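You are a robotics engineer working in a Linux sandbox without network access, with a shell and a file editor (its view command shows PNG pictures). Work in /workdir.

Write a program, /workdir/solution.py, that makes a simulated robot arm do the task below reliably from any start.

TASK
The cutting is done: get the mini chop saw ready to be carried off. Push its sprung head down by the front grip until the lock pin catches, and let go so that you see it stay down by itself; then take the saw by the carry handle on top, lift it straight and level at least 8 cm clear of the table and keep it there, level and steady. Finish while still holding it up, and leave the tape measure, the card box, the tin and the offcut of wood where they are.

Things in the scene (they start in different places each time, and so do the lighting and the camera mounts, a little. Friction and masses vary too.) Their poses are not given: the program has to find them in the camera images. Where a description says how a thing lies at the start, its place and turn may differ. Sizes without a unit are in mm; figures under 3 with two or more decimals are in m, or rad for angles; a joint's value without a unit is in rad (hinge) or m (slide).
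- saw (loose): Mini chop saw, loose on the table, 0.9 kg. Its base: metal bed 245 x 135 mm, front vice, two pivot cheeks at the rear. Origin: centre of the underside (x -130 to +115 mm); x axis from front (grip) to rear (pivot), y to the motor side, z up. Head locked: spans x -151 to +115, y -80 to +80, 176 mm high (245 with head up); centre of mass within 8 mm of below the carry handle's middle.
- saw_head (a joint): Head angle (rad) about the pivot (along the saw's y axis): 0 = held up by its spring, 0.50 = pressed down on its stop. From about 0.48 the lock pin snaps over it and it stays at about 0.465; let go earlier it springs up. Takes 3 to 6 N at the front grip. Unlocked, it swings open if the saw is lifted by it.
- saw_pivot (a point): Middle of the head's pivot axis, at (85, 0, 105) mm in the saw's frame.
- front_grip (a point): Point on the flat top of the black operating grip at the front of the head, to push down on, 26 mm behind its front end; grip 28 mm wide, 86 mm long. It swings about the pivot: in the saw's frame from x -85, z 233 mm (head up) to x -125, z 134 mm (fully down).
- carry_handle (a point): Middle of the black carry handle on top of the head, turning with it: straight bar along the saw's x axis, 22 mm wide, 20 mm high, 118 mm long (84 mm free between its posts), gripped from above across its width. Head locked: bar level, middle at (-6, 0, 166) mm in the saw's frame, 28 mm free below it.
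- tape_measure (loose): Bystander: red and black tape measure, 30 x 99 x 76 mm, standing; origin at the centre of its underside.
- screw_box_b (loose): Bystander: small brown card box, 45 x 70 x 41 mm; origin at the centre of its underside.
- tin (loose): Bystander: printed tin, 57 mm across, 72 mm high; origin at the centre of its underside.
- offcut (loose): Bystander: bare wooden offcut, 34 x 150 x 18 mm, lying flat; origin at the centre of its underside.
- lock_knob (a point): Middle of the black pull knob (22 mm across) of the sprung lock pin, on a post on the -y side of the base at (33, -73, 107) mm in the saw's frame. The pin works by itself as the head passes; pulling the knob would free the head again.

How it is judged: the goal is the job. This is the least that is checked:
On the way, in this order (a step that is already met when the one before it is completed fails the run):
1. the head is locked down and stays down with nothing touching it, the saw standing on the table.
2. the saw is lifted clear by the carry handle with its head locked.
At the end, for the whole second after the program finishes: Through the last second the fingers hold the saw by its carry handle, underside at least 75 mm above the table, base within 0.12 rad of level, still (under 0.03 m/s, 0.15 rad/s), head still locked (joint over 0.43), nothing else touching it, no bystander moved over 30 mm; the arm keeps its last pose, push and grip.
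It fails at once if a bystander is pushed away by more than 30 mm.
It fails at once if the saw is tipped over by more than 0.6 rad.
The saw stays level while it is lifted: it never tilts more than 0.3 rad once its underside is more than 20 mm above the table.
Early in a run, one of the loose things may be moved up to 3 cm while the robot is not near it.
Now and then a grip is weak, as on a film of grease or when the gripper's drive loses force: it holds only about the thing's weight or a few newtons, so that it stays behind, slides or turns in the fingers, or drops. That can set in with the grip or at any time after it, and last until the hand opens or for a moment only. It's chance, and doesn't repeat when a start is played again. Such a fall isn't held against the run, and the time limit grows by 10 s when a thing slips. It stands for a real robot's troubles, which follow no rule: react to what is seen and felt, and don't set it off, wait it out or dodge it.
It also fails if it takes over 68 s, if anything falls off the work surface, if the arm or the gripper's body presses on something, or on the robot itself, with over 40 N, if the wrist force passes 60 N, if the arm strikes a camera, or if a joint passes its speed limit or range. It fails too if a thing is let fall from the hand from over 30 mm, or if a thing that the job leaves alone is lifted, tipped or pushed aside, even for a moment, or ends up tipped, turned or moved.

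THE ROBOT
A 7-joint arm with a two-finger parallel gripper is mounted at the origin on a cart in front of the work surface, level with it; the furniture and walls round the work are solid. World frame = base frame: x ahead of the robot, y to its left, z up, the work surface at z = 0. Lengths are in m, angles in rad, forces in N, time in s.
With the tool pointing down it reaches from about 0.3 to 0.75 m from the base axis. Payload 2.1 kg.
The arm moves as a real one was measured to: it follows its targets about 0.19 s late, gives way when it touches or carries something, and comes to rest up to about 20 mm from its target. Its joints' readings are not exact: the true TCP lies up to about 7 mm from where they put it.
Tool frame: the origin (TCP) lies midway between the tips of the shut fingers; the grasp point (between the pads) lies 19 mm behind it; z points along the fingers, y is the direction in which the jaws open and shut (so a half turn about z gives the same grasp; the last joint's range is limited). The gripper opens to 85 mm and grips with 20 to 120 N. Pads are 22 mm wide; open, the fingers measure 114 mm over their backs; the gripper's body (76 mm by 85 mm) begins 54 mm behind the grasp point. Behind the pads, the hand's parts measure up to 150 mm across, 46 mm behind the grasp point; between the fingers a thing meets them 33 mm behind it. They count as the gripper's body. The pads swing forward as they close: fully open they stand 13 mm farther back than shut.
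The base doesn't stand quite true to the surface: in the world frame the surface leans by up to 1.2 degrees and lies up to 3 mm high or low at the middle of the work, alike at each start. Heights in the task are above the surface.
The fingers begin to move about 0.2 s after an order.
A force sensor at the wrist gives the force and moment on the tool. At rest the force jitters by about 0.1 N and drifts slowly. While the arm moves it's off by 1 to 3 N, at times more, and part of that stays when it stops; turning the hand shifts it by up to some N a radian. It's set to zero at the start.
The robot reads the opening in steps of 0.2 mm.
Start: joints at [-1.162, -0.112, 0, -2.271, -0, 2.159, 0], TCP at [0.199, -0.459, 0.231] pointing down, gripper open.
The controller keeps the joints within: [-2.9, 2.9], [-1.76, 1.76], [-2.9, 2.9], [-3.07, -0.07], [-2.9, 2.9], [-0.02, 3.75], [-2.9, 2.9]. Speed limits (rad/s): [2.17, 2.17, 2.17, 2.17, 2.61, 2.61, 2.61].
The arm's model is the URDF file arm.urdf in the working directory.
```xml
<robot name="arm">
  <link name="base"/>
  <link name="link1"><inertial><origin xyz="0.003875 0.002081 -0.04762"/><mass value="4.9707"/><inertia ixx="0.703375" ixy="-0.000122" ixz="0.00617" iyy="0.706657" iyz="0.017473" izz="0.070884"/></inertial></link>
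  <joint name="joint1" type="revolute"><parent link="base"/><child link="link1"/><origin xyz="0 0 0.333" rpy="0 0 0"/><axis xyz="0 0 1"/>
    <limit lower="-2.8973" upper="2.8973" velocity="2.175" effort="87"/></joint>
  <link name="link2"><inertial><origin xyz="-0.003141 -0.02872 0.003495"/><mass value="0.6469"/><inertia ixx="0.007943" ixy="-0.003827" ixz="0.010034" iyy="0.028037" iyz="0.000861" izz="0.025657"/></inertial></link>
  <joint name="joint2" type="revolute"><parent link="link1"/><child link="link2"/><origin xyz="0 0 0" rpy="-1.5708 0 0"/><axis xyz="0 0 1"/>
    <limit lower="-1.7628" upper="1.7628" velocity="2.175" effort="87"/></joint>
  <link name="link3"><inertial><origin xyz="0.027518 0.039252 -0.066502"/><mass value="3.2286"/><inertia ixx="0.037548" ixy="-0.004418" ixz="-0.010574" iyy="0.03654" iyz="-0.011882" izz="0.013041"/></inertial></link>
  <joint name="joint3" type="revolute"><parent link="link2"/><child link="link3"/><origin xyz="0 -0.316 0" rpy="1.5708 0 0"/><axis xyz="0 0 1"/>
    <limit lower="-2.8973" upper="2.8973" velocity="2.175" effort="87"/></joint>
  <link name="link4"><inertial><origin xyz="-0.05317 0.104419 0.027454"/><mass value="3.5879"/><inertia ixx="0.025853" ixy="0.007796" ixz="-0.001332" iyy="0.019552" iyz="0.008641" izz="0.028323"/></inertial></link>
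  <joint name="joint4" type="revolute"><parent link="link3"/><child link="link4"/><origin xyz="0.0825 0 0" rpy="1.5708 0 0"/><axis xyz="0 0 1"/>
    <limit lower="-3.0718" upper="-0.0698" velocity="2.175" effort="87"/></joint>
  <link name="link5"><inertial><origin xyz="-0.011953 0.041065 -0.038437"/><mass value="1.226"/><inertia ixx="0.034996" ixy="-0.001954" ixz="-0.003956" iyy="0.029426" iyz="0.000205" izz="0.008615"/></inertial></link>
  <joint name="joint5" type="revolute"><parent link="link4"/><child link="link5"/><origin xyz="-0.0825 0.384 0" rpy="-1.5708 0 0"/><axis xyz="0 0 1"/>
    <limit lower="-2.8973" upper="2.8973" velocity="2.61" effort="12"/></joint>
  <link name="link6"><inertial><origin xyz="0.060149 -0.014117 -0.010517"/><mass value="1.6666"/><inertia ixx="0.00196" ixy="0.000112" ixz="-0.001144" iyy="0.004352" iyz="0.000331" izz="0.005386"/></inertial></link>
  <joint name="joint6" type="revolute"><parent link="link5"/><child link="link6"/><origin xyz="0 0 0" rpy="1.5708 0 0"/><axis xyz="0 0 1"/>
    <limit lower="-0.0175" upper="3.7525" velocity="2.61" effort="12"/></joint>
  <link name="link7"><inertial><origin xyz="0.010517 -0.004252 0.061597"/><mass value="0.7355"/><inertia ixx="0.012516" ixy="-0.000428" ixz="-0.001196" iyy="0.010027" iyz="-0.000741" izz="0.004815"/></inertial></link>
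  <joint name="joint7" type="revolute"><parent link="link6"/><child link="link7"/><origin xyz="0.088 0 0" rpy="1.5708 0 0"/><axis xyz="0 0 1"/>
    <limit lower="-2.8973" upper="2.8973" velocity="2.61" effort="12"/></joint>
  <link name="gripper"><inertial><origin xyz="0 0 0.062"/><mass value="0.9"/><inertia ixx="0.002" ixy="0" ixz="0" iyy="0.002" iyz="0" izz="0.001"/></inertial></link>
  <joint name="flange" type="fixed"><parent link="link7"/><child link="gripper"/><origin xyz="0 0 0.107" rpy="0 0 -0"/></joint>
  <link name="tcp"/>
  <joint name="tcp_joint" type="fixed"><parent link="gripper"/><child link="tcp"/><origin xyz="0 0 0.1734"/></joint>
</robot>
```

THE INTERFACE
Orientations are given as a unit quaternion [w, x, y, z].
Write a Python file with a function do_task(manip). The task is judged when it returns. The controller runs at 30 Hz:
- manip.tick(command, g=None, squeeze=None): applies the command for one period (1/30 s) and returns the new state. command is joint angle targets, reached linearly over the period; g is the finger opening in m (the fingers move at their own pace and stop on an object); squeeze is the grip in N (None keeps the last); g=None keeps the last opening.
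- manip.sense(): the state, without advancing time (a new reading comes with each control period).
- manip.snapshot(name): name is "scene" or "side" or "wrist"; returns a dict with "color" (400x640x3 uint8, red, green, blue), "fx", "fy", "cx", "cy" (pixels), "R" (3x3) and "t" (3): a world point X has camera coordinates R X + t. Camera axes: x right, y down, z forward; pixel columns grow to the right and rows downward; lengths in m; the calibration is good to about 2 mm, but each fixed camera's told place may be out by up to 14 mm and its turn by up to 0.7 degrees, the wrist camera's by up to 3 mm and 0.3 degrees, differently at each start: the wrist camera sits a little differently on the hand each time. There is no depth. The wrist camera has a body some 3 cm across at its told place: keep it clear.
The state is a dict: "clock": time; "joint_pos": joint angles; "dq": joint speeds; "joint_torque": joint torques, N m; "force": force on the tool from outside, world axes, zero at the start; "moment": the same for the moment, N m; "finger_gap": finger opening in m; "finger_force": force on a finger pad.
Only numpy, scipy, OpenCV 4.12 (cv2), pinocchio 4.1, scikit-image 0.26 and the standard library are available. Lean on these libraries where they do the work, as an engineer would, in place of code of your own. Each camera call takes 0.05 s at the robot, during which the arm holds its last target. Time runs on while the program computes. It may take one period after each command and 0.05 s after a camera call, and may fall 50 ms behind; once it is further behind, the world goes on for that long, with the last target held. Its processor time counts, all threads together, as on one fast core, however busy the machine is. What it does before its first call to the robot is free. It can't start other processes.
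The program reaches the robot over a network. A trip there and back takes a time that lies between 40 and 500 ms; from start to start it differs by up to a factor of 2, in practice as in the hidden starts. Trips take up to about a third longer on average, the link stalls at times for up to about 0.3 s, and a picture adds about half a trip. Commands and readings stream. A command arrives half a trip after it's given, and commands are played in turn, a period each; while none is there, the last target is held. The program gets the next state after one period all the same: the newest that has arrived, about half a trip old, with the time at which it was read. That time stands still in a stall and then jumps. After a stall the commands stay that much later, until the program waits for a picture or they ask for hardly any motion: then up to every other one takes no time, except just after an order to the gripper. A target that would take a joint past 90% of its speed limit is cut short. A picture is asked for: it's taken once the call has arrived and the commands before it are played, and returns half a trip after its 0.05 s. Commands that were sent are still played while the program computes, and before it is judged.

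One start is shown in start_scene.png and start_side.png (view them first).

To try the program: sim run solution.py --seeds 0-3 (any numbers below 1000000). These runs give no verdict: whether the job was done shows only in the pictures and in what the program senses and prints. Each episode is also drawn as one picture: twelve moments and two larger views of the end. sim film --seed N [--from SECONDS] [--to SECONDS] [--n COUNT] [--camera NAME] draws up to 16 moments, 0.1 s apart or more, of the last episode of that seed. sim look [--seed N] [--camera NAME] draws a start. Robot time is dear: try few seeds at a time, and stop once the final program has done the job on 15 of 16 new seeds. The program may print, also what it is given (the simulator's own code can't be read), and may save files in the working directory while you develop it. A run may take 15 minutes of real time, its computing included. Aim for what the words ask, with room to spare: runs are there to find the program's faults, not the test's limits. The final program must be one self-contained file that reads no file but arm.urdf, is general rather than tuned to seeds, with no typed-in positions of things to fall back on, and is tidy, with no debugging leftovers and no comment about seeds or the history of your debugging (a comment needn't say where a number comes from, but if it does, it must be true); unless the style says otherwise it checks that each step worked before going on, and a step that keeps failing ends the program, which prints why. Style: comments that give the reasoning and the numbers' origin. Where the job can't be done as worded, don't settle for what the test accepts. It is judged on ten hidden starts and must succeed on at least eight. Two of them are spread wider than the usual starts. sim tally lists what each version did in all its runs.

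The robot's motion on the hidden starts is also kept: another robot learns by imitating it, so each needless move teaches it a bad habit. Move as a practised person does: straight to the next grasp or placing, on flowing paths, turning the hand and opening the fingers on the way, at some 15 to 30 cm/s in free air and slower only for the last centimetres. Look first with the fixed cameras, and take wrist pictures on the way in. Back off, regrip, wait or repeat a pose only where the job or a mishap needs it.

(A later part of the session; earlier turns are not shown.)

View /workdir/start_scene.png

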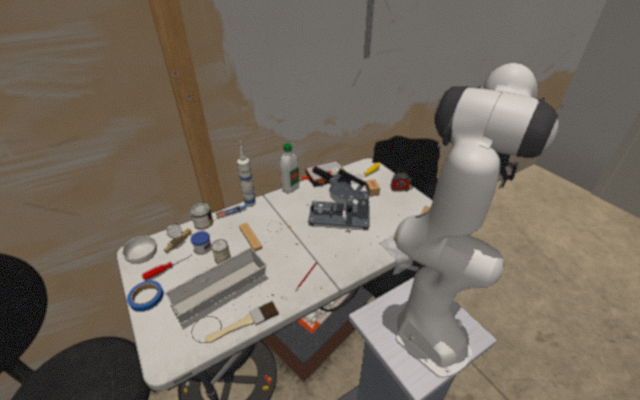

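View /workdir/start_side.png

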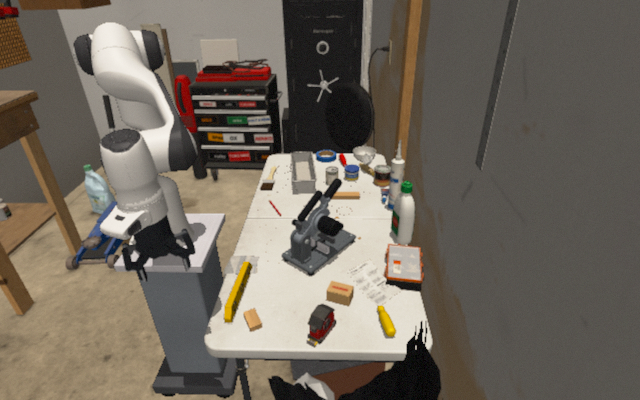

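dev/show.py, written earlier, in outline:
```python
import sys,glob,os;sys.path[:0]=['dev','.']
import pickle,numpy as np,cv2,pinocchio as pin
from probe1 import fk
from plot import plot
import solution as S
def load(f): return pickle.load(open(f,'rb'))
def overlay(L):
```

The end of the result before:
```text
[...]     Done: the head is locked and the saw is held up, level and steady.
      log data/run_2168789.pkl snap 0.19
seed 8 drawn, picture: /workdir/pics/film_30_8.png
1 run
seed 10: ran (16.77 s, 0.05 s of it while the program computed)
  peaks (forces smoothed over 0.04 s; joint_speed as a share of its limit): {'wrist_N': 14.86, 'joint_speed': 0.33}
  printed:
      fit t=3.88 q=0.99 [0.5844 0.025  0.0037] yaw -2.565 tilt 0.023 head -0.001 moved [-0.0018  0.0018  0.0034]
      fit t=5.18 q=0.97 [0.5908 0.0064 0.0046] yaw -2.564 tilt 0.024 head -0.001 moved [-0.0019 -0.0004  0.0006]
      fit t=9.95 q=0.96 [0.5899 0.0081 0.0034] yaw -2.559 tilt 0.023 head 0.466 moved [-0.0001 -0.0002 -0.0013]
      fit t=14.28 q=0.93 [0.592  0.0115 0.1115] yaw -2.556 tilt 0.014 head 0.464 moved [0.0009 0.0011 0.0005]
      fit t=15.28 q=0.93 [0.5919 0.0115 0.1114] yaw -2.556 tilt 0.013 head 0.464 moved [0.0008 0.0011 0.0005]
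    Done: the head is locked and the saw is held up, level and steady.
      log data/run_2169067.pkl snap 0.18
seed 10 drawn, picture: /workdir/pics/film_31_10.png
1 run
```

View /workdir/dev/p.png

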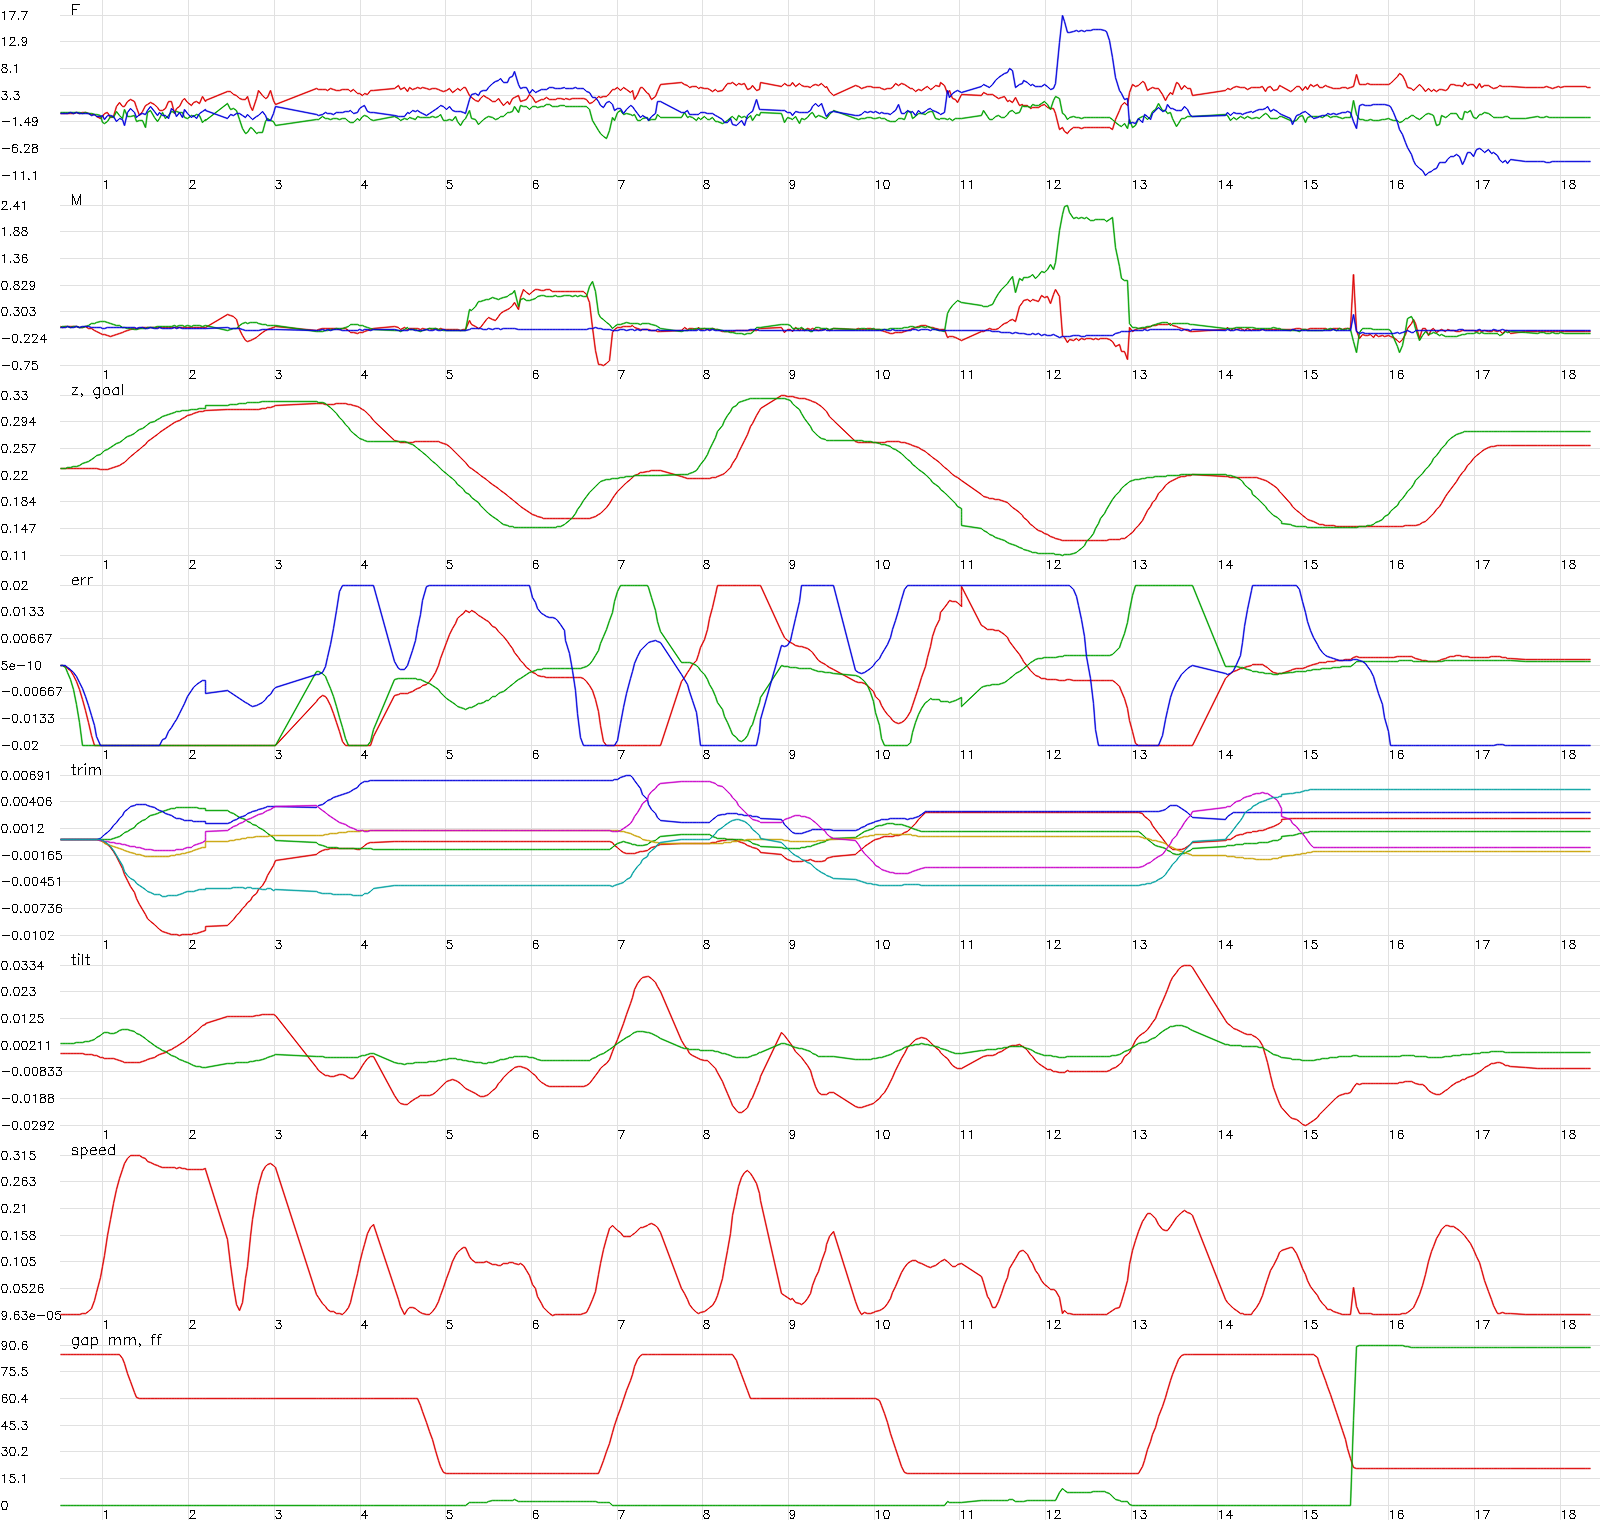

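```bash
cd /workdir; cat solution.py | sed -n '1,130p'; awk 'length>120{print FNR": "length}' solution.py
```

```bash
cd /workdir; sed -n '225,700p' solution.py
```

```bash
cd /workdir; python3 - <<'E'
import sys;sys.path[:0]=['dev','.']
from show import *
out=[]
for f in sorted(glob.glob('data/run_*'),key=os.path.getmtime)[-18:]:
    T=load(f)['ticks'];z=np.array([fk(k[1]['joint_pos'])[0][2] for k in T]);F=np.array([k[1]['force'][2] for k in T]);i=[j for j,k in enumerate(T) if k[2]==.018][0]
    j=i+np.argmax(z[i:]<.152);b=np.median(F[i-8:i+4]);out.append(np.convolve(F[i:j]-b,np.ones(4)/4,'valid').max().round(1))
print(np.array(out))
E
```

```text
"""Lock the mini chop saw's head down, then lift the saw by its carry handle and hold it.

The saw is found by matching the outline of a 3-D model to the edges in the pictures: roughly
in the two fixed cameras, then exactly in the wrist camera on the way to each contact. The wrist
camera's told pose comes from the same joint readings that steer the arm, so their error drops out.
Lengths are in m, angles in rad and forces in N, unless a comment says otherwise.
"""
from collections import deque
from dataclasses import dataclass, replace

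import cv2
import numpy as np
import pinocchio as pin
from scipy import ndimage
from scipy.optimize import lsq_linear

cv2.setNumThreads(1)  # processor time is counted over all threads, so more gain nothing

UP = np.array([0.0, 0.0, 1.0])


class Failure(Exception):
    """A step keeps failing, or going on would not be safe."""


def rot(vector):
    return pin.exp3(np.array(vector, float))


# ------------------------------------------------------------------------------------ the saw

# From the task's description. Points are in the saw's frame, with the head locked.
HEAD_UP, HEAD_LOCKED, HEAD_STOP = 0.0, 0.465, 0.50
PIVOT = np.array([0.085, 0.0, 0.105])
HANDLE = np.array([-0.006, 0.0, 0.166])
HANDLE_WIDTH = 0.022
SAW_HEIGHT = 0.245  # with the head up
FRONT_GRIP = PIVOT + rot([0, HEAD_STOP - HEAD_LOCKED, 0]) @ (np.array([-0.125, 0.0, 0.134]) - PIVOT)

BLACK, GREY, BACKGROUND, HAND = range(4)  # the first three run from dark to light
RING = np.array([(np.cos(a), np.sin(a)) for a in np.arange(16) * np.pi / 8])


def box(xs, ys, zs):
    return np.array([(x, y, z) for x in xs for y in ys for z in zs], float)


def drum(x, z, radius, ys):
    """Corners of a cylinder that lies along y."""
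    return np.array([(x + u, y, z + v) for u, v in radius * RING for y in ys])


def bar(x0, x1, z, width, height, taper, tip):
    """Corners of a bar along x, between round and square in section, that narrows over the
    last `taper` of each end to the share `tip`."""
    section = np.sign(RING) * np.abs(RING) ** 0.79 * (width / 2, height / 2)
    stations = ((x0, tip), (x0 + taper, 1), (x1 - taper, 1), (x1, tip))
    return np.array([(x, k * u, z + k * v) for x, k in stations for u, v in section])


def part(shade, on_head, *shapes):
    return np.vstack(shapes) / 1000, shade, on_head


# Convex parts in mm, with the head locked: the task's sizes, completed and adjusted by fitting
# the outline to wrist pictures of the saw from several sides.
PARTS = [
    part(GREY, False, box((-130, 115), (-64.5, 64.5), (11, 20)), box((-127, 112), (-67.5, 67.5), (11, 20)),
         box((-126, 111), (-63.5, 63.5), (23,))),                                               # bed
    part(GREY, False, drum(85, 105, 22, (16.5, 25)), box((62, 107), (16.5, 25), (23,))),        # cheeks
    part(GREY, False, drum(85, 105, 22, (-25, -16.5)), box((62, 107), (-25, -16.5), (23,))),
    part(GREY, False, box((21, 44.5), (-59.5, -35), (23, 123))),                                # lock post
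    part(BLACK, False, drum(33, 107, 10.5, (-78.5, -68))),                                      # lock knob
    part(BLACK, False, drum(0, 38, 11, (-128, -113.5))[:, [1, 0, 2]]),                          # vice knob
    part(GREY, True, drum(-4, 84.5, 46, (-11, 11))),                                            # blade guard
    part(GREY, True, drum(1.3, 92, 29, (11, 25))),                                              # gearbox
    part(BLACK, True, drum(1.3, 92, 27.3, (23.5, 76)), drum(1.3, 92, 25, (79.5,))),             # motor
    part(GREY, True, drum(85, 105, 18, (-14, 14)), drum(40, 110, 14, (-11, 11))),               # hinge arm
    part(GREY, True, box((-63, -48), (-8, 8), (120, 157))),                                     # handle posts
    part(GREY, True, box((36, 51), (-8, 8), (120, 157))),
    part(BLACK, True, bar(-150, -67, 126, 28.2, 25.3, 8.5, 0.65)),                              # front grip
    part(BLACK, True, bar(-63.3, 54.3, 168.5, 22.4, 19.8, 6.2, 0.56)),                          # carry handle
]
CORNERS = np.vstack([corners for corners, _, _ in PARTS])
PART_OF = np.repeat(np.arange(len(PARTS)), [len(corners) for corners, _, _ in PARTS])
CORNERS_OF = [np.flatnonzero(PART_OF == number) for number in range(len(PARTS))]
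ON_HEAD = np.array([on_head for _, _, on_head in PARTS])
# A drawing of the saw labels each pixel with its part's number, or with one of these two.
BACKGROUND_LABEL, HAND_LABEL = len(PARTS), len(PARTS) + 1
SHADE = np.array([shade for _, shade, _ in PARTS] + [BACKGROUND, HAND])


@dataclass
class Saw:
    """The saw's origin and axes in the world, and the angle of its head."""
    pos: np.ndarray
    axes: np.ndarray
    head: float

    def on_head(self, points, head=None):
        """Where points of the head are in the world, now or at another head angle."""
        swing = rot([0, HEAD_LOCKED - (self.head if head is None else head), 0])
        return ((points - PIVOT) @ swing.T + PIVOT) @ self.axes.T + self.pos

    def corners(self):
        return np.where(ON_HEAD[PART_OF, None], self.on_head(CORNERS), CORNERS @ self.axes.T + self.pos)

    def moved(self, shift=(0, 0, 0), turn=(0, 0, 0)):
        return Saw(self.pos + shift, rot(turn) @ self.axes, self.head)

    @property
    def yaw(self):
        return np.arctan2(self.axes[1, 0], self.axes[0, 0])

    @property
    def tilt(self):
        return np.arccos(min(1.0, self.axes[2, 2]))

    @property
    def locked(self):
        """A free head either rests under the pin or springs right up, so this needs no fine limit."""
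        return self.head > HEAD_LOCKED - 0.06


# ------------------------------------------------------------------------------------- seeing

def sample(image, pixels, mode=cv2.INTER_LINEAR, outside=0):
    return cv2.remap(image, pixels.astype(np.float32), None, mode, borderValue=outside)


612: 121
```

```text
        return slopes.reshape(len(shifts), -1) @ normals.ravel() / len(points)

    def edge_offsets(self, points, normals, reach):
        """Pixels along each normal to the best dark-to-light step, and whether there is one."""
        steps = np.arange(-reach - 1.5, reach + 2)
        profiles = self.project(points)[:, None] + steps[:, None] * normals[:, None]
        rise = np.nan_to_num(np.diff(sample(self.sharp, profiles, outside=np.nan), axis=1))
        before, mid, after = rise[:, :-2], rise[:, 1:-1], rise[:, 2:]
        # Among clear steps the nearest wins: a shadow's edge is often stronger than the saw's.
        offsets = np.arange(-reach, reach + 1)
        merit = ((mid >= before) & (mid > after)) * np.minimum(mid, 0.06) * np.exp(-0.5 * (offsets / reach) ** 2)
        best = np.arange(len(points)), merit.argmax(axis=1)
        bend = np.minimum(before[best] - 2 * mid[best] + after[best], -1e-6)
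        return offsets[best[1]] + np.clip(0.5 * (before[best] - after[best]) / bend, -0.5, 0.5), merit[best] > 0.012

    def refine(self, saw, spread):
        """Fit the saw's place, turn and head angle to the edges by robust Gauss-Newton steps.

        spread is how far each of these seven may be expected to lie from the given saw.
        Returns the fitted saw and the share of its outline that lies within 1.5 pixels of an edge.
        """
        prior = np.diag(1 / np.square(spread))
        total = np.zeros(7)
        for reach in (16, 12, 8, 6, 4, 3, 3):
            points, normals, parts = self.outline(saw, 4)
            if len(points) < 50:
                return saw, 0.0
            miss, found = self.edge_offsets(points, normals, reach)
            across = np.einsum("ni,nij->nj", normals, self.flow(points))
            swing = np.cross(points - saw.on_head(PIVOT), saw.axes[:, 1]) * ON_HEAD[parts, None]
            rows = np.c_[across, np.cross(points - saw.pos, across), (across * swing).sum(axis=1)]
            step = np.zeros(7)
            for _ in range(4):
                # Neighbouring points err alike, so five of them count as one good to a pixel.
                weight = 0.2 * found / (1 + ((miss - rows @ step) / (0.35 * reach)) ** 2) ** 2
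                step = np.linalg.solve((rows.T * weight) @ rows + prior, rows.T @ (weight * miss) - prior @ total)
            total += step
            saw = replace(saw.moved(step[:3], step[3:6]), head=saw.head + step[6])
        return saw, np.mean(found & (np.abs(miss - rows @ step) < 1.5))


def find_saw(manip):
    """Search the arm's reach for the saw in both fixed cameras; good to about 2 cm and 0.1 rad."""
    pictures = [Picture(manip.snapshot(name), blur=2) for name in ("scene", "side")]
    # Likely places are those where a column as tall as the saw's body looks dark to both cameras.
    cells = square_grid(0.75, 0.01)
    radius = np.linalg.norm(cells, axis=-1)
    columns = np.vstack([np.dstack([cells, np.full(radius.shape, z)]) for z in (0.02, 0.06, 0.10, 0.14)])
    lightest = np.max([sample(cv2.blur(p.light, (13, 13)), p.project(columns), outside=1) for p in pictures], axis=0)
    dark = (1 - lightest.reshape(4, *radius.shape).mean(axis=0)) * (radius < 0.75) * (cells[..., 0] > 0.3)
    peaks = (dark == ndimage.maximum_filter(dark, 13)) & (dark > 0)
    places = cells[peaks][np.argsort(-dark[peaks])[:6]]

    grid = square_grid(0.08, 0.008)
    best_score, best = 0.0, None
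    for place in places:
        for yaw in np.arange(36) * np.pi / 18:
            saw = Saw(np.r_[place, 0], rot(yaw * UP), HEAD_UP)
            maps = np.array([p.match(saw, grid.reshape(-1, 2), 4).reshape(grid.shape[:2]) for p in pictures])
            # The cameras' told poses are out, so each may see the saw up to 24 mm from the
            # common place; the plain maps break the ties that this leaves.
            near = ndimage.maximum_filter(maps, (1, 7, 7)).mean(axis=0)
            at = np.unravel_index((near + 0.1 * maps.mean(axis=0)).argmax(), near.shape)
            if near[at] > best_score:
                best_score, best = near[at], saw.moved(np.r_[grid[at], 0])
        # The true pose was seen to score about 0.7 and wrong headings under 0.45.
        if best_score > 0.5:
            break
    # A half-hidden saw scores less, but is worth a look with the wrist camera.
    return best if best_score > 0.35 else None


# How far the fit may stray (x, y, z; roll, pitch, yaw; head). The table and the arm's readings
# are true to some mm and about a degree; in the fingers the saw can slide and turn.
SPREAD_ON_TABLE = (0.02, 0.02, 0.008, 0.02, 0.02, 0.1, 0.01)
SPREAD_IN_HAND = (0.02, 0.02, 0.02, 0.1, 0.1, 0.05, 0.01)
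# True fits were seen to reach 0.9. A saw placed wrongly along its length can still match all
# its long edges, so anything under SURE_FIT is compared with a wide search first.
GOOD_FIT, SURE_FIT = 0.7, 0.85
# Searches as (distance, turn) to either side: after a wrist picture, room for a nudge of 3 cm;
# after the fixed cameras, for their error as well; and for a saw that fell or was knocked.
NUDGED, ROUGHLY_KNOWN, LOST = (0.04, 0.07), (0.068, 0.21), (0.12, 0.91)


def locate_on_table(picture, guess, search):
    """The standing saw's exact pose from a wrist picture, or None if it isn't seen.

    The head is tried both up and locked, whatever is expected of it.
    """
    best, best_fit = None, GOOD_FIT
    for distance, turn in (search, LOST):
        shifts = square_grid(distance, 0.004).reshape(-1, 2)
        trials = [Saw(guess.pos, rot((guess.yaw + change) * UP), head)
                  for change in np.arange(-turn, turn + 0.01, 0.07) for head in (HEAD_UP, HEAD_LOCKED)]
        scores = np.array([picture.match(trial, shifts, 12) for trial in trials])
        trial, shift = np.unravel_index(scores.argmax(), scores.shape)
        saw, fit = picture.refine(trials[trial].moved(np.r_[shifts[shift], 0]), SPREAD_ON_TABLE)
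        if fit > best_fit:
            best, best_fit = saw, fit
        if fit > SURE_FIT:
            break
    return best


def locate_in_hand(picture, expected):
    """The held saw's pose, or None if it isn't seen near where it was gripped.

    A weak grip lets it turn about the pads' axis, which the fit only follows for about 0.05 rad,
    so a doubtful fit is started again from such turns.
    """
    best, best_fit = None, GOOD_FIT
    for angle in (0, 0.08, -0.08, 0.16, -0.16):
        trial = expected.moved(turn=angle * expected.axes[:, 1])
        saw, fit = picture.refine(trial.moved(expected.on_head(HANDLE) - trial.on_head(HANDLE)), SPREAD_IN_HAND)
        if fit > best_fit:
            best, best_fit = saw, fit
        if fit > SURE_FIT:
            break
    return best


# ------------------------------------------------------------------------------------- moving

RATE = 30
FREE_SPEED, NEAR_SPEED, TOUCH_SPEED = 0.28, 0.15, 0.05  # m/s
TURN_SPEED = 1.5  # rad/s


class Arm:
    """Moves the TCP along smooth paths with the tool pointing down."""

    # Joint 3 stays at zero: six joints are enough, and the elbow keeps upright. Joint 4 stays
    # bent short of the straight arm (-0.47), where the solution would jump; beyond that reach
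    # the tool leans outward instead.
    FREE = [0, 1, 3, 4, 5, 6]
    LOW = np.array([-2.8, -1.7, -3.0, -2.8, 0.05, -2.8])
    HIGH = np.array([2.8, 1.7, -0.75, 2.8, 3.65, 2.8])

    def __init__(self, manip):
        self.model = pin.buildModelFromUrdf("arm.urdf")
        self.data = self.model.createData()
        self.frame = self.model.getFrameId("tcp")
        self.manip = manip
        self.state = manip.sense()
        self.command = np.array(self.state["joint_pos"], float)
        pos, axes = self.forward(self.command)
        self.goal = np.r_[pos, np.arctan2(axes[1, 0], axes[0, 0])]  # x, y, z and the hand's yaw
        self.trim = np.zeros(6)  # shift and turn added to the goal against sag and joint friction
        self.sent = deque(maxlen=36)  # commanded poses of 1.2 s: the lag, the longest trip and a stall
        self.forces = deque([self.state["force"]], maxlen=12)
        self.zero_force()

    def forward(self, joints):
        pin.framesForwardKinematics(self.model, self.data, np.asarray(joints, float))
        pose = self.data.oMf[self.frame]
        return pose.translation.copy(), pose.rotation.copy()

    def inverse(self, pos, axes):
        """The joints for a pose near the last one. Place counts before turn: 1 rad as 30 mm."""
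        joints, weight = self.command.copy(), np.repeat([1.0, 0.03], 3)
        for _ in range(3):
            at, turned = self.forward(joints)
            error = np.r_[pos - at, pin.log3(axes @ turned.T)]
            jacobian = pin.computeFrameJacobian(self.model, self.data, joints, self.frame, pin.LOCAL_WORLD_ALIGNED)
            room = self.LOW - joints[self.FREE], self.HIGH - joints[self.FREE]
            joints[self.FREE] += lsq_linear(weight[:, None] * jacobian[:, self.FREE], weight * error, room, "bvls").x
        return joints

    @property
    def tcp(self):
        return self.forward(self.state["joint_pos"])[0]

    @property
    def gap(self):
        return self.state["finger_gap"]

    @property
    def force(self):
        """Force on the tool since the last zeroing, averaged against the jitter of motion."""
        return np.mean(list(self.forces)[-4:], axis=0) - self.bias

    def zero_force(self):
        """Turning the hand shifts the reading by several N, so it's zeroed before each contact."""
        self.bias = np.median(self.forces, axis=0)

    def update_trim(self):
        """Learn how far the arm stays off its commands.

        The delay is unknown and changes, so the reading is compared with the nearest of the
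        recent commands, and only across the path: along it, an offset can't be told from lag.
        """
        pos, axes = self.forward(self.state["joint_pos"])
        places = np.array([place for place, _ in self.sent])
        nearest = np.linalg.norm(places - self.trim[:3] - pos, axis=1).argmin()
        place, turned = self.sent[nearest]
        change = np.r_[place - pos, pin.log3(turned @ axes.T)] - self.trim
        along = places[min(nearest + 2, len(places) - 1)] - places[max(nearest - 2, 0)]
        change[:3] -= along * (along @ change[:3]) / (along @ along + 1e-8)
        limit = np.repeat([0.02, 0.05], 3)  # the arm rests up to 20 mm from its target
        self.trim = np.clip(self.trim + 0.08 * change, -limit, limit)  # settles in about 0.4 s

    def step(self, goal, gap=None, squeeze=None, trim=False):
        """Command one period. trim is for free air only: contact would be taken for sag."""
        self.goal = goal
        axes = rot(self.trim[3:]) @ rot(goal[3] * UP) @ np.diag([1.0, -1.0, -1.0])
        joints = self.inverse(goal[:3] + self.trim[:3], axes)
        change = joints - self.command
        self.command = self.command + change / max(1.0, np.abs(change).max() * RATE / 1.7)  # limits: 2.17 rad/s
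        self.sent.append(self.forward(self.command))
        self.state = self.manip.tick(self.command, gap, squeeze)
        self.forces.append(self.state["force"])
        if trim:
            self.update_trim()

    def plan(self, legs, yaw=None, blend=0.5):
        """Goals, one a period, through legs of (end point, speed), turning to yaw on the way.

        Averaging the constant-speed legs over `blend` seconds rounds the corners and eases
        the start and the end.
        """
        points = np.array([self.goal[:3]] + [point for point, _ in legs])
        lengths = np.linalg.norm(np.diff(points, axis=0), axis=1)
        times = np.r_[0, np.cumsum(lengths / [speed for _, speed in legs] + 1e-6)]
        turn = 0.0 if yaw is None else yaw - self.goal[3]
        times *= max(1.0, abs(turn) / TURN_SPEED / times[-1])
        run = np.r_[0, np.cumsum(lengths + 1e-9)]
        knots = np.c_[points, self.goal[3] + turn * run / run[-1]]
        window = np.hanning(round(blend * RATE) + 2)[1:-1]
        clock = np.arange(2 - len(window), np.ceil(times[-1] * RATE) + len(window)) / RATE
        return np.transpose([np.convolve(np.interp(clock, times, column), window / window.sum(), "valid")
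                             for column in knots.T])

    def follow(self, path, until=None, gap=None, squeeze=None, gap_from=0, trim=False):
        """Follow the goals, ordering the fingers from step gap_from on. True if `until` stopped it."""
        for index, goal in enumerate(path):
            order = (gap, squeeze) if index >= gap_from else (None, None)
            self.step(goal, *order, trim=trim)
            if until and until():
                return True
        return False

    def hold(self, seconds, until, gap=None):
        return self.follow([self.goal] * round(seconds * RATE), until, gap)

    def look(self):
        """A wrist picture, taken once the commands sent so far have been played."""
        shot = self.manip.snapshot("wrist")
        self.state = self.manip.sense()
        self.forces.extend([self.state["force"]] * 4)  # stands in for the readings missed meanwhile
        return Picture(shot, blur=3.5, hand=hand_in_wrist_view(self.gap))


# ------------------------------------------------------------------------------------ the job

OPEN, SHUT = 0.085, 0.0
# Both fingertips land on the 28 mm grip at this gap, and one still does if the saw is nudged
# nearly 3 cm sideways after the last look.
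PUSH_GAP = 0.018
SQUEEZE = 90.0  # ten times the saw's weight, so that it can't turn in the pads either
TRIES = 4  # of each step
STOP_FORCE = 10.0  # the head's spring takes 6 N at most, and a moving arm reads up to 3 N off
# Heights of the TCP over the push point and the grasp for the wrist pictures. At the last look
# before the push, the open fingertips are 25 mm above the saw's top.
FIRST_LOOK, LAST_LOOK, HANDLE_LOOK = 0.09, 0.03, 0.07
SAG = 0.022  # how far the arm was measured to give way under 9 N, which is the saw's weight
CLEARANCE, CLEARANCE_MIN = 0.11, 0.09  # aimed at and accepted, for the 0.08 that is asked


def yaw_across(saw, near):
    """Of the two yaws that put the jaws across the saw, the one closer to `near`."""
    return near + (saw.yaw - near + np.pi / 2) % np.pi - np.pi / 2


def push_point(saw, head):
    """The TCP when the fingertips' front edge, which meets the sloping grip first, is on the
    grip's push point. Following this arc, the tips don't rub and so don't drag the saw."""
    return saw.on_head(FRONT_GRIP, head) + 0.009 * saw.axes[:, 0]


def grasp_point(saw):
    """The TCP with the bar's middle 23 mm up the pads: deep, yet 15 mm clear of the head."""
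    return saw.on_head(HANDLE, HEAD_LOCKED) - 0.023 * UP


def see_saw(arm, guess, search):
    for _ in range(2):
        saw = locate_on_table(arm.look(), guess, search)
        if saw:
            return saw
    raise Failure("the wrist camera does not see the saw standing where it should")


def approach_grip(arm, saw, yaw):
    """Arch in to just above the front grip, and return the saw as it is seen from there.

    A picture on the way in corrects the fixed cameras. The saw may yet be moved until the hand
    is at it, so another is taken last thing. Till then the fingers stay wide, not to hide it.
    """
    end = push_point(saw, HEAD_UP) + FIRST_LOOK * UP
    end[:2] += 0.06 * (arm.goal[:2] - end[:2])  # short of the grip, so the way on is forward and down
    # Most of the height is gained in the first half of the way, before the saw is near.
    via = np.r_[(arm.goal[:2] + end[:2]) / 2, end[2] - 0.015]
    path = arm.plan([(via, FREE_SPEED), (end, FREE_SPEED)], yaw)
    # After a missed push the fingers are beside the grip: opened there, they would shove it.
    clear = np.argmax(path[:, 2] > saw.pos[2] + SAW_HEIGHT)
    arm.follow(path[:clear])
    arm.follow(path[clear:], gap=0.06, trim=True)
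    saw = see_saw(arm, saw, ROUGHLY_KNOWN)
    if saw.locked:
        return saw
    end = push_point(saw, HEAD_UP) + LAST_LOOK * UP
    arm.follow(arm.plan([(end, 0.18)], yaw_across(saw, yaw), blend=0.35), trim=True)
    return see_saw(arm, saw, NUDGED)


def press_head(arm, saw):
    """Close the fingers on the way down and push the head round to its stop; True if that is felt."""
    arm.zero_force()
    top, stop = push_point(saw, HEAD_UP), push_point(saw, HEAD_STOP)

    def at_stop_height():
        return abs(arm.tcp[2] - stop[2]) < 0.015

    def over():
        return arm.force[2] > STOP_FORCE or (arm.tcp[2] < stop[2] and not at_stop_height())

    # The fingers take 0.5 s to close, a little less than the way down to the grip. The path ends
    # below the stop by what the arm gives way: its softness sets the force, whatever the delay.
    arc = [(push_point(saw, head), 0.12) for head in np.linspace(HEAD_UP, HEAD_STOP, 8)]
    legs = [(top + 0.02 * UP, 0.12), *arc, (stop - (SAG + 0.006) * UP, TOUCH_SPEED)]
    path = arm.plan(legs, yaw_across(saw, arm.goal[3]), blend=0.4)
    touch = np.argmax(path[:, 2] < top[2] - 0.015)  # the arm lags, so it is free until here
    ended = (arm.follow(path[:touch], over, gap=PUSH_GAP, squeeze=40.0, trim=True)
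             or arm.follow(path[touch:], over)
             or arm.follow(arm.plan([(stop - 0.055 * UP, 0.02)], blend=0.1), over)
             or arm.hold(0.6, over))
    return ended and at_stop_height()


def let_go_of_head(arm, saw):
    """Rise off the grip and arch over the handle's front end, opening the fingers on the way.

    Should the pin not have caught, the head springs up between them and meets nothing.
    """
    end = grasp_point(saw) + HANDLE_LOOK * UP
    via = np.r_[arm.goal[:2], max(arm.goal[2], end[2] - 0.008)]
    path = arm.plan([(via, 0.2), (end, 0.2)], blend=0.45)
    off_grip = np.argmax(path[:, 2] > push_point(saw, HEAD_LOCKED)[2] + 0.015)
    read_free = off_grip + 12  # 0.4 s on, the readings too are from after the contact
    arm.follow(path[:read_free], gap=OPEN, gap_from=off_grip)
    arm.follow(path[read_free:], trim=True)


def lock_head(arm, saw, yaw):
    """Push the head down until it is seen to stay there untouched; ends above the carry handle."""
    for _ in range(TRIES):
        saw = approach_grip(arm, saw, yaw_across(saw, yaw))
        if not saw.locked and not press_head(arm, saw):
            print("The head's stop was not felt where it should be; looking again.")
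            continue
        let_go_of_head(arm, saw)
        saw = see_saw(arm, saw, NUDGED)
        if saw.locked:
            return saw
        print("The head sprang up again.")
    raise Failure("the head does not lock down")


def gripping(arm):
    """The fingers are the bar's width apart and press on it."""
    return abs(arm.gap - HANDLE_WIDTH) < 0.004 and arm.state["finger_force"] > 0.5 * SQUEEZE


def empty(arm):
    return arm.gap < HANDLE_WIDTH / 3


def grip_handle(arm, saw):
    """Come down over the middle of the bar, above the centre of mass; True if it is gripped."""
    arm.zero_force()
    end = grasp_point(saw)
    # The hand is centred by the time the tips pass the bar's top, 33 mm above the end.
    legs = [(end + height * UP, speed) for height, speed in ((0.04, NEAR_SPEED), (0.01, 0.12))
            if arm.goal[2] > end[2] + height + 0.01]
    path = arm.plan(legs + [(end, TOUCH_SPEED)], yaw_across(saw, arm.goal[3]), blend=0.4)
    # The fingers need 0.6 s to reach the bar and the arm lags 0.2 s: ordered 0.3 s before the
    # path's end, they touch just after it has settled.
    if arm.follow(path, lambda: arm.force[2] > STOP_FORCE, gap=SHUT, squeeze=SQUEEZE, gap_from=len(path) - 9, trim=True):
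        return False
    arm.hold(2.0, lambda: arm.gap < HANDLE_WIDTH + 0.002)
    return gripping(arm) or arm.hold(0.5, lambda: gripping(arm))


def lift_and_hold(arm, saw):
    """Lift straight up and check the hold. Returns what is wrong with it, or None."""
    start = arm.tcp

    def lost():
        return not gripping(arm)

    # The first stretch only takes up the sag, so the saw leaves the table gently.
    legs = [(arm.goal[:3] + SAG * UP, 0.1), (arm.goal[:3] + (SAG + CLEARANCE) * UP, NEAR_SPEED)]
    if arm.follow(arm.plan(legs), lost):
        return "the grip gave way during the lift"

    # A slow slide or turn doesn't show in the gripper's readings, so the saw is looked at
    # twice: once against where it was gripped, once more against that for creep.
    seen = []
    for _ in range(2):
        if arm.hold(0.4, lost):
            return "the grip gave way in the air"
        picture = arm.look()
        expected = saw.moved(arm.tcp - start)
        if lost() or arm.force[2] > -4.0:  # about half its weight
            return "the saw no longer hangs in the fingers"
        held = locate_in_hand(picture, expected)
        if not held or not held.locked:
            return "the saw is not seen in the hand as it was gripped"
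        along, _, down = (held.on_head(HANDLE) - expected.on_head(HANDLE)) @ saw.axes
        if np.hypot(along, down) > 0.006:  # a firm grip was seen to give up to 3 mm
            return "the saw has slid in the fingers"
        if held.tilt > 0.08:  # 0.12 is allowed
            return "the saw hangs askew"
        if held.pos[2] - saw.pos[2] < CLEARANCE_MIN:
            return "the saw hangs too low"
        seen.append(held.corners() - arm.tcp)
    if np.linalg.norm(seen[1] - seen[0], axis=1).mean() > 0.002 or arm.hold(0.1, lost):
        return "the saw is creeping in the fingers"
    return None


def release_saw(arm, saw):
    """After a bad grip: stand the saw back on the table if it is still held, and open the hand."""
    grasp = grasp_point(saw)
    if not empty(arm) and arm.goal[2] > grasp[2] + 0.002:
        # With the arm sagging and the saw slid down, it may touch 40 mm before the grasp's height.
        legs = [(grasp + 0.04 * UP, NEAR_SPEED)] if arm.goal[2] > grasp[2] + 0.05 else []
        arm.follow(arm.plan(legs + [(grasp, TOUCH_SPEED)], blend=0.4), lambda: empty(arm) or arm.force[2] > 5.0)
        arm.hold(1.0, lambda: arm.force[2] > -3.0)  # until the table has the weight
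    if empty(arm) or arm.tcp[2] > grasp[2] + 0.025:
        # The fingers are not round the bar, and the saw may have jumped: look from above.
        arm.follow(arm.plan([(grasp + HANDLE_LOOK * UP, NEAR_SPEED)]), gap=OPEN)
    arm.hold(1.5, lambda: arm.gap > OPEN - 0.005, gap=OPEN)


def ready_saw(manip):
    arm = Arm(manip)
    saw = find_saw(manip) or find_saw(manip)
    if not saw:
        raise Failure("the fixed cameras do not see the saw")
    # With the yaw nearer to the saw's bearing, the last joint turns least and the wrist camera
    # stays on the robot's side, away from the wall.
    yaw = yaw_across(saw, np.arctan2(saw.pos[1], saw.pos[0]))
    for _ in range(TRIES):
        if not saw.locked:  # at the start, or if a fall has freed the head
            saw = lock_head(arm, saw, yaw)
        trouble = lift_and_hold(arm, saw) if grip_handle(arm, saw) else "the handle is not firmly gripped"
        if not trouble:
            return
        print(f"Letting go to grip again: {trouble}.")
        release_saw(arm, saw)
        saw = see_saw(arm, saw, ROUGHLY_KNOWN)
    raise Failure(f"no steady hold in {TRIES} tries ({trouble})")


def do_task(manip):
    try:
        ready_saw(manip)
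        print("Done: the head is locked and the saw is held up, level and steady.")
    except Failure as failure:
        print(f"Stopped: {failure}.")
```

```text
[5.  5.6 3.9 5.3 3.8 5.1 6.5 5.7 5.2 5.  6.3 5.5 5.4 8.4 6.9 5.5 7.4 6.1]
```

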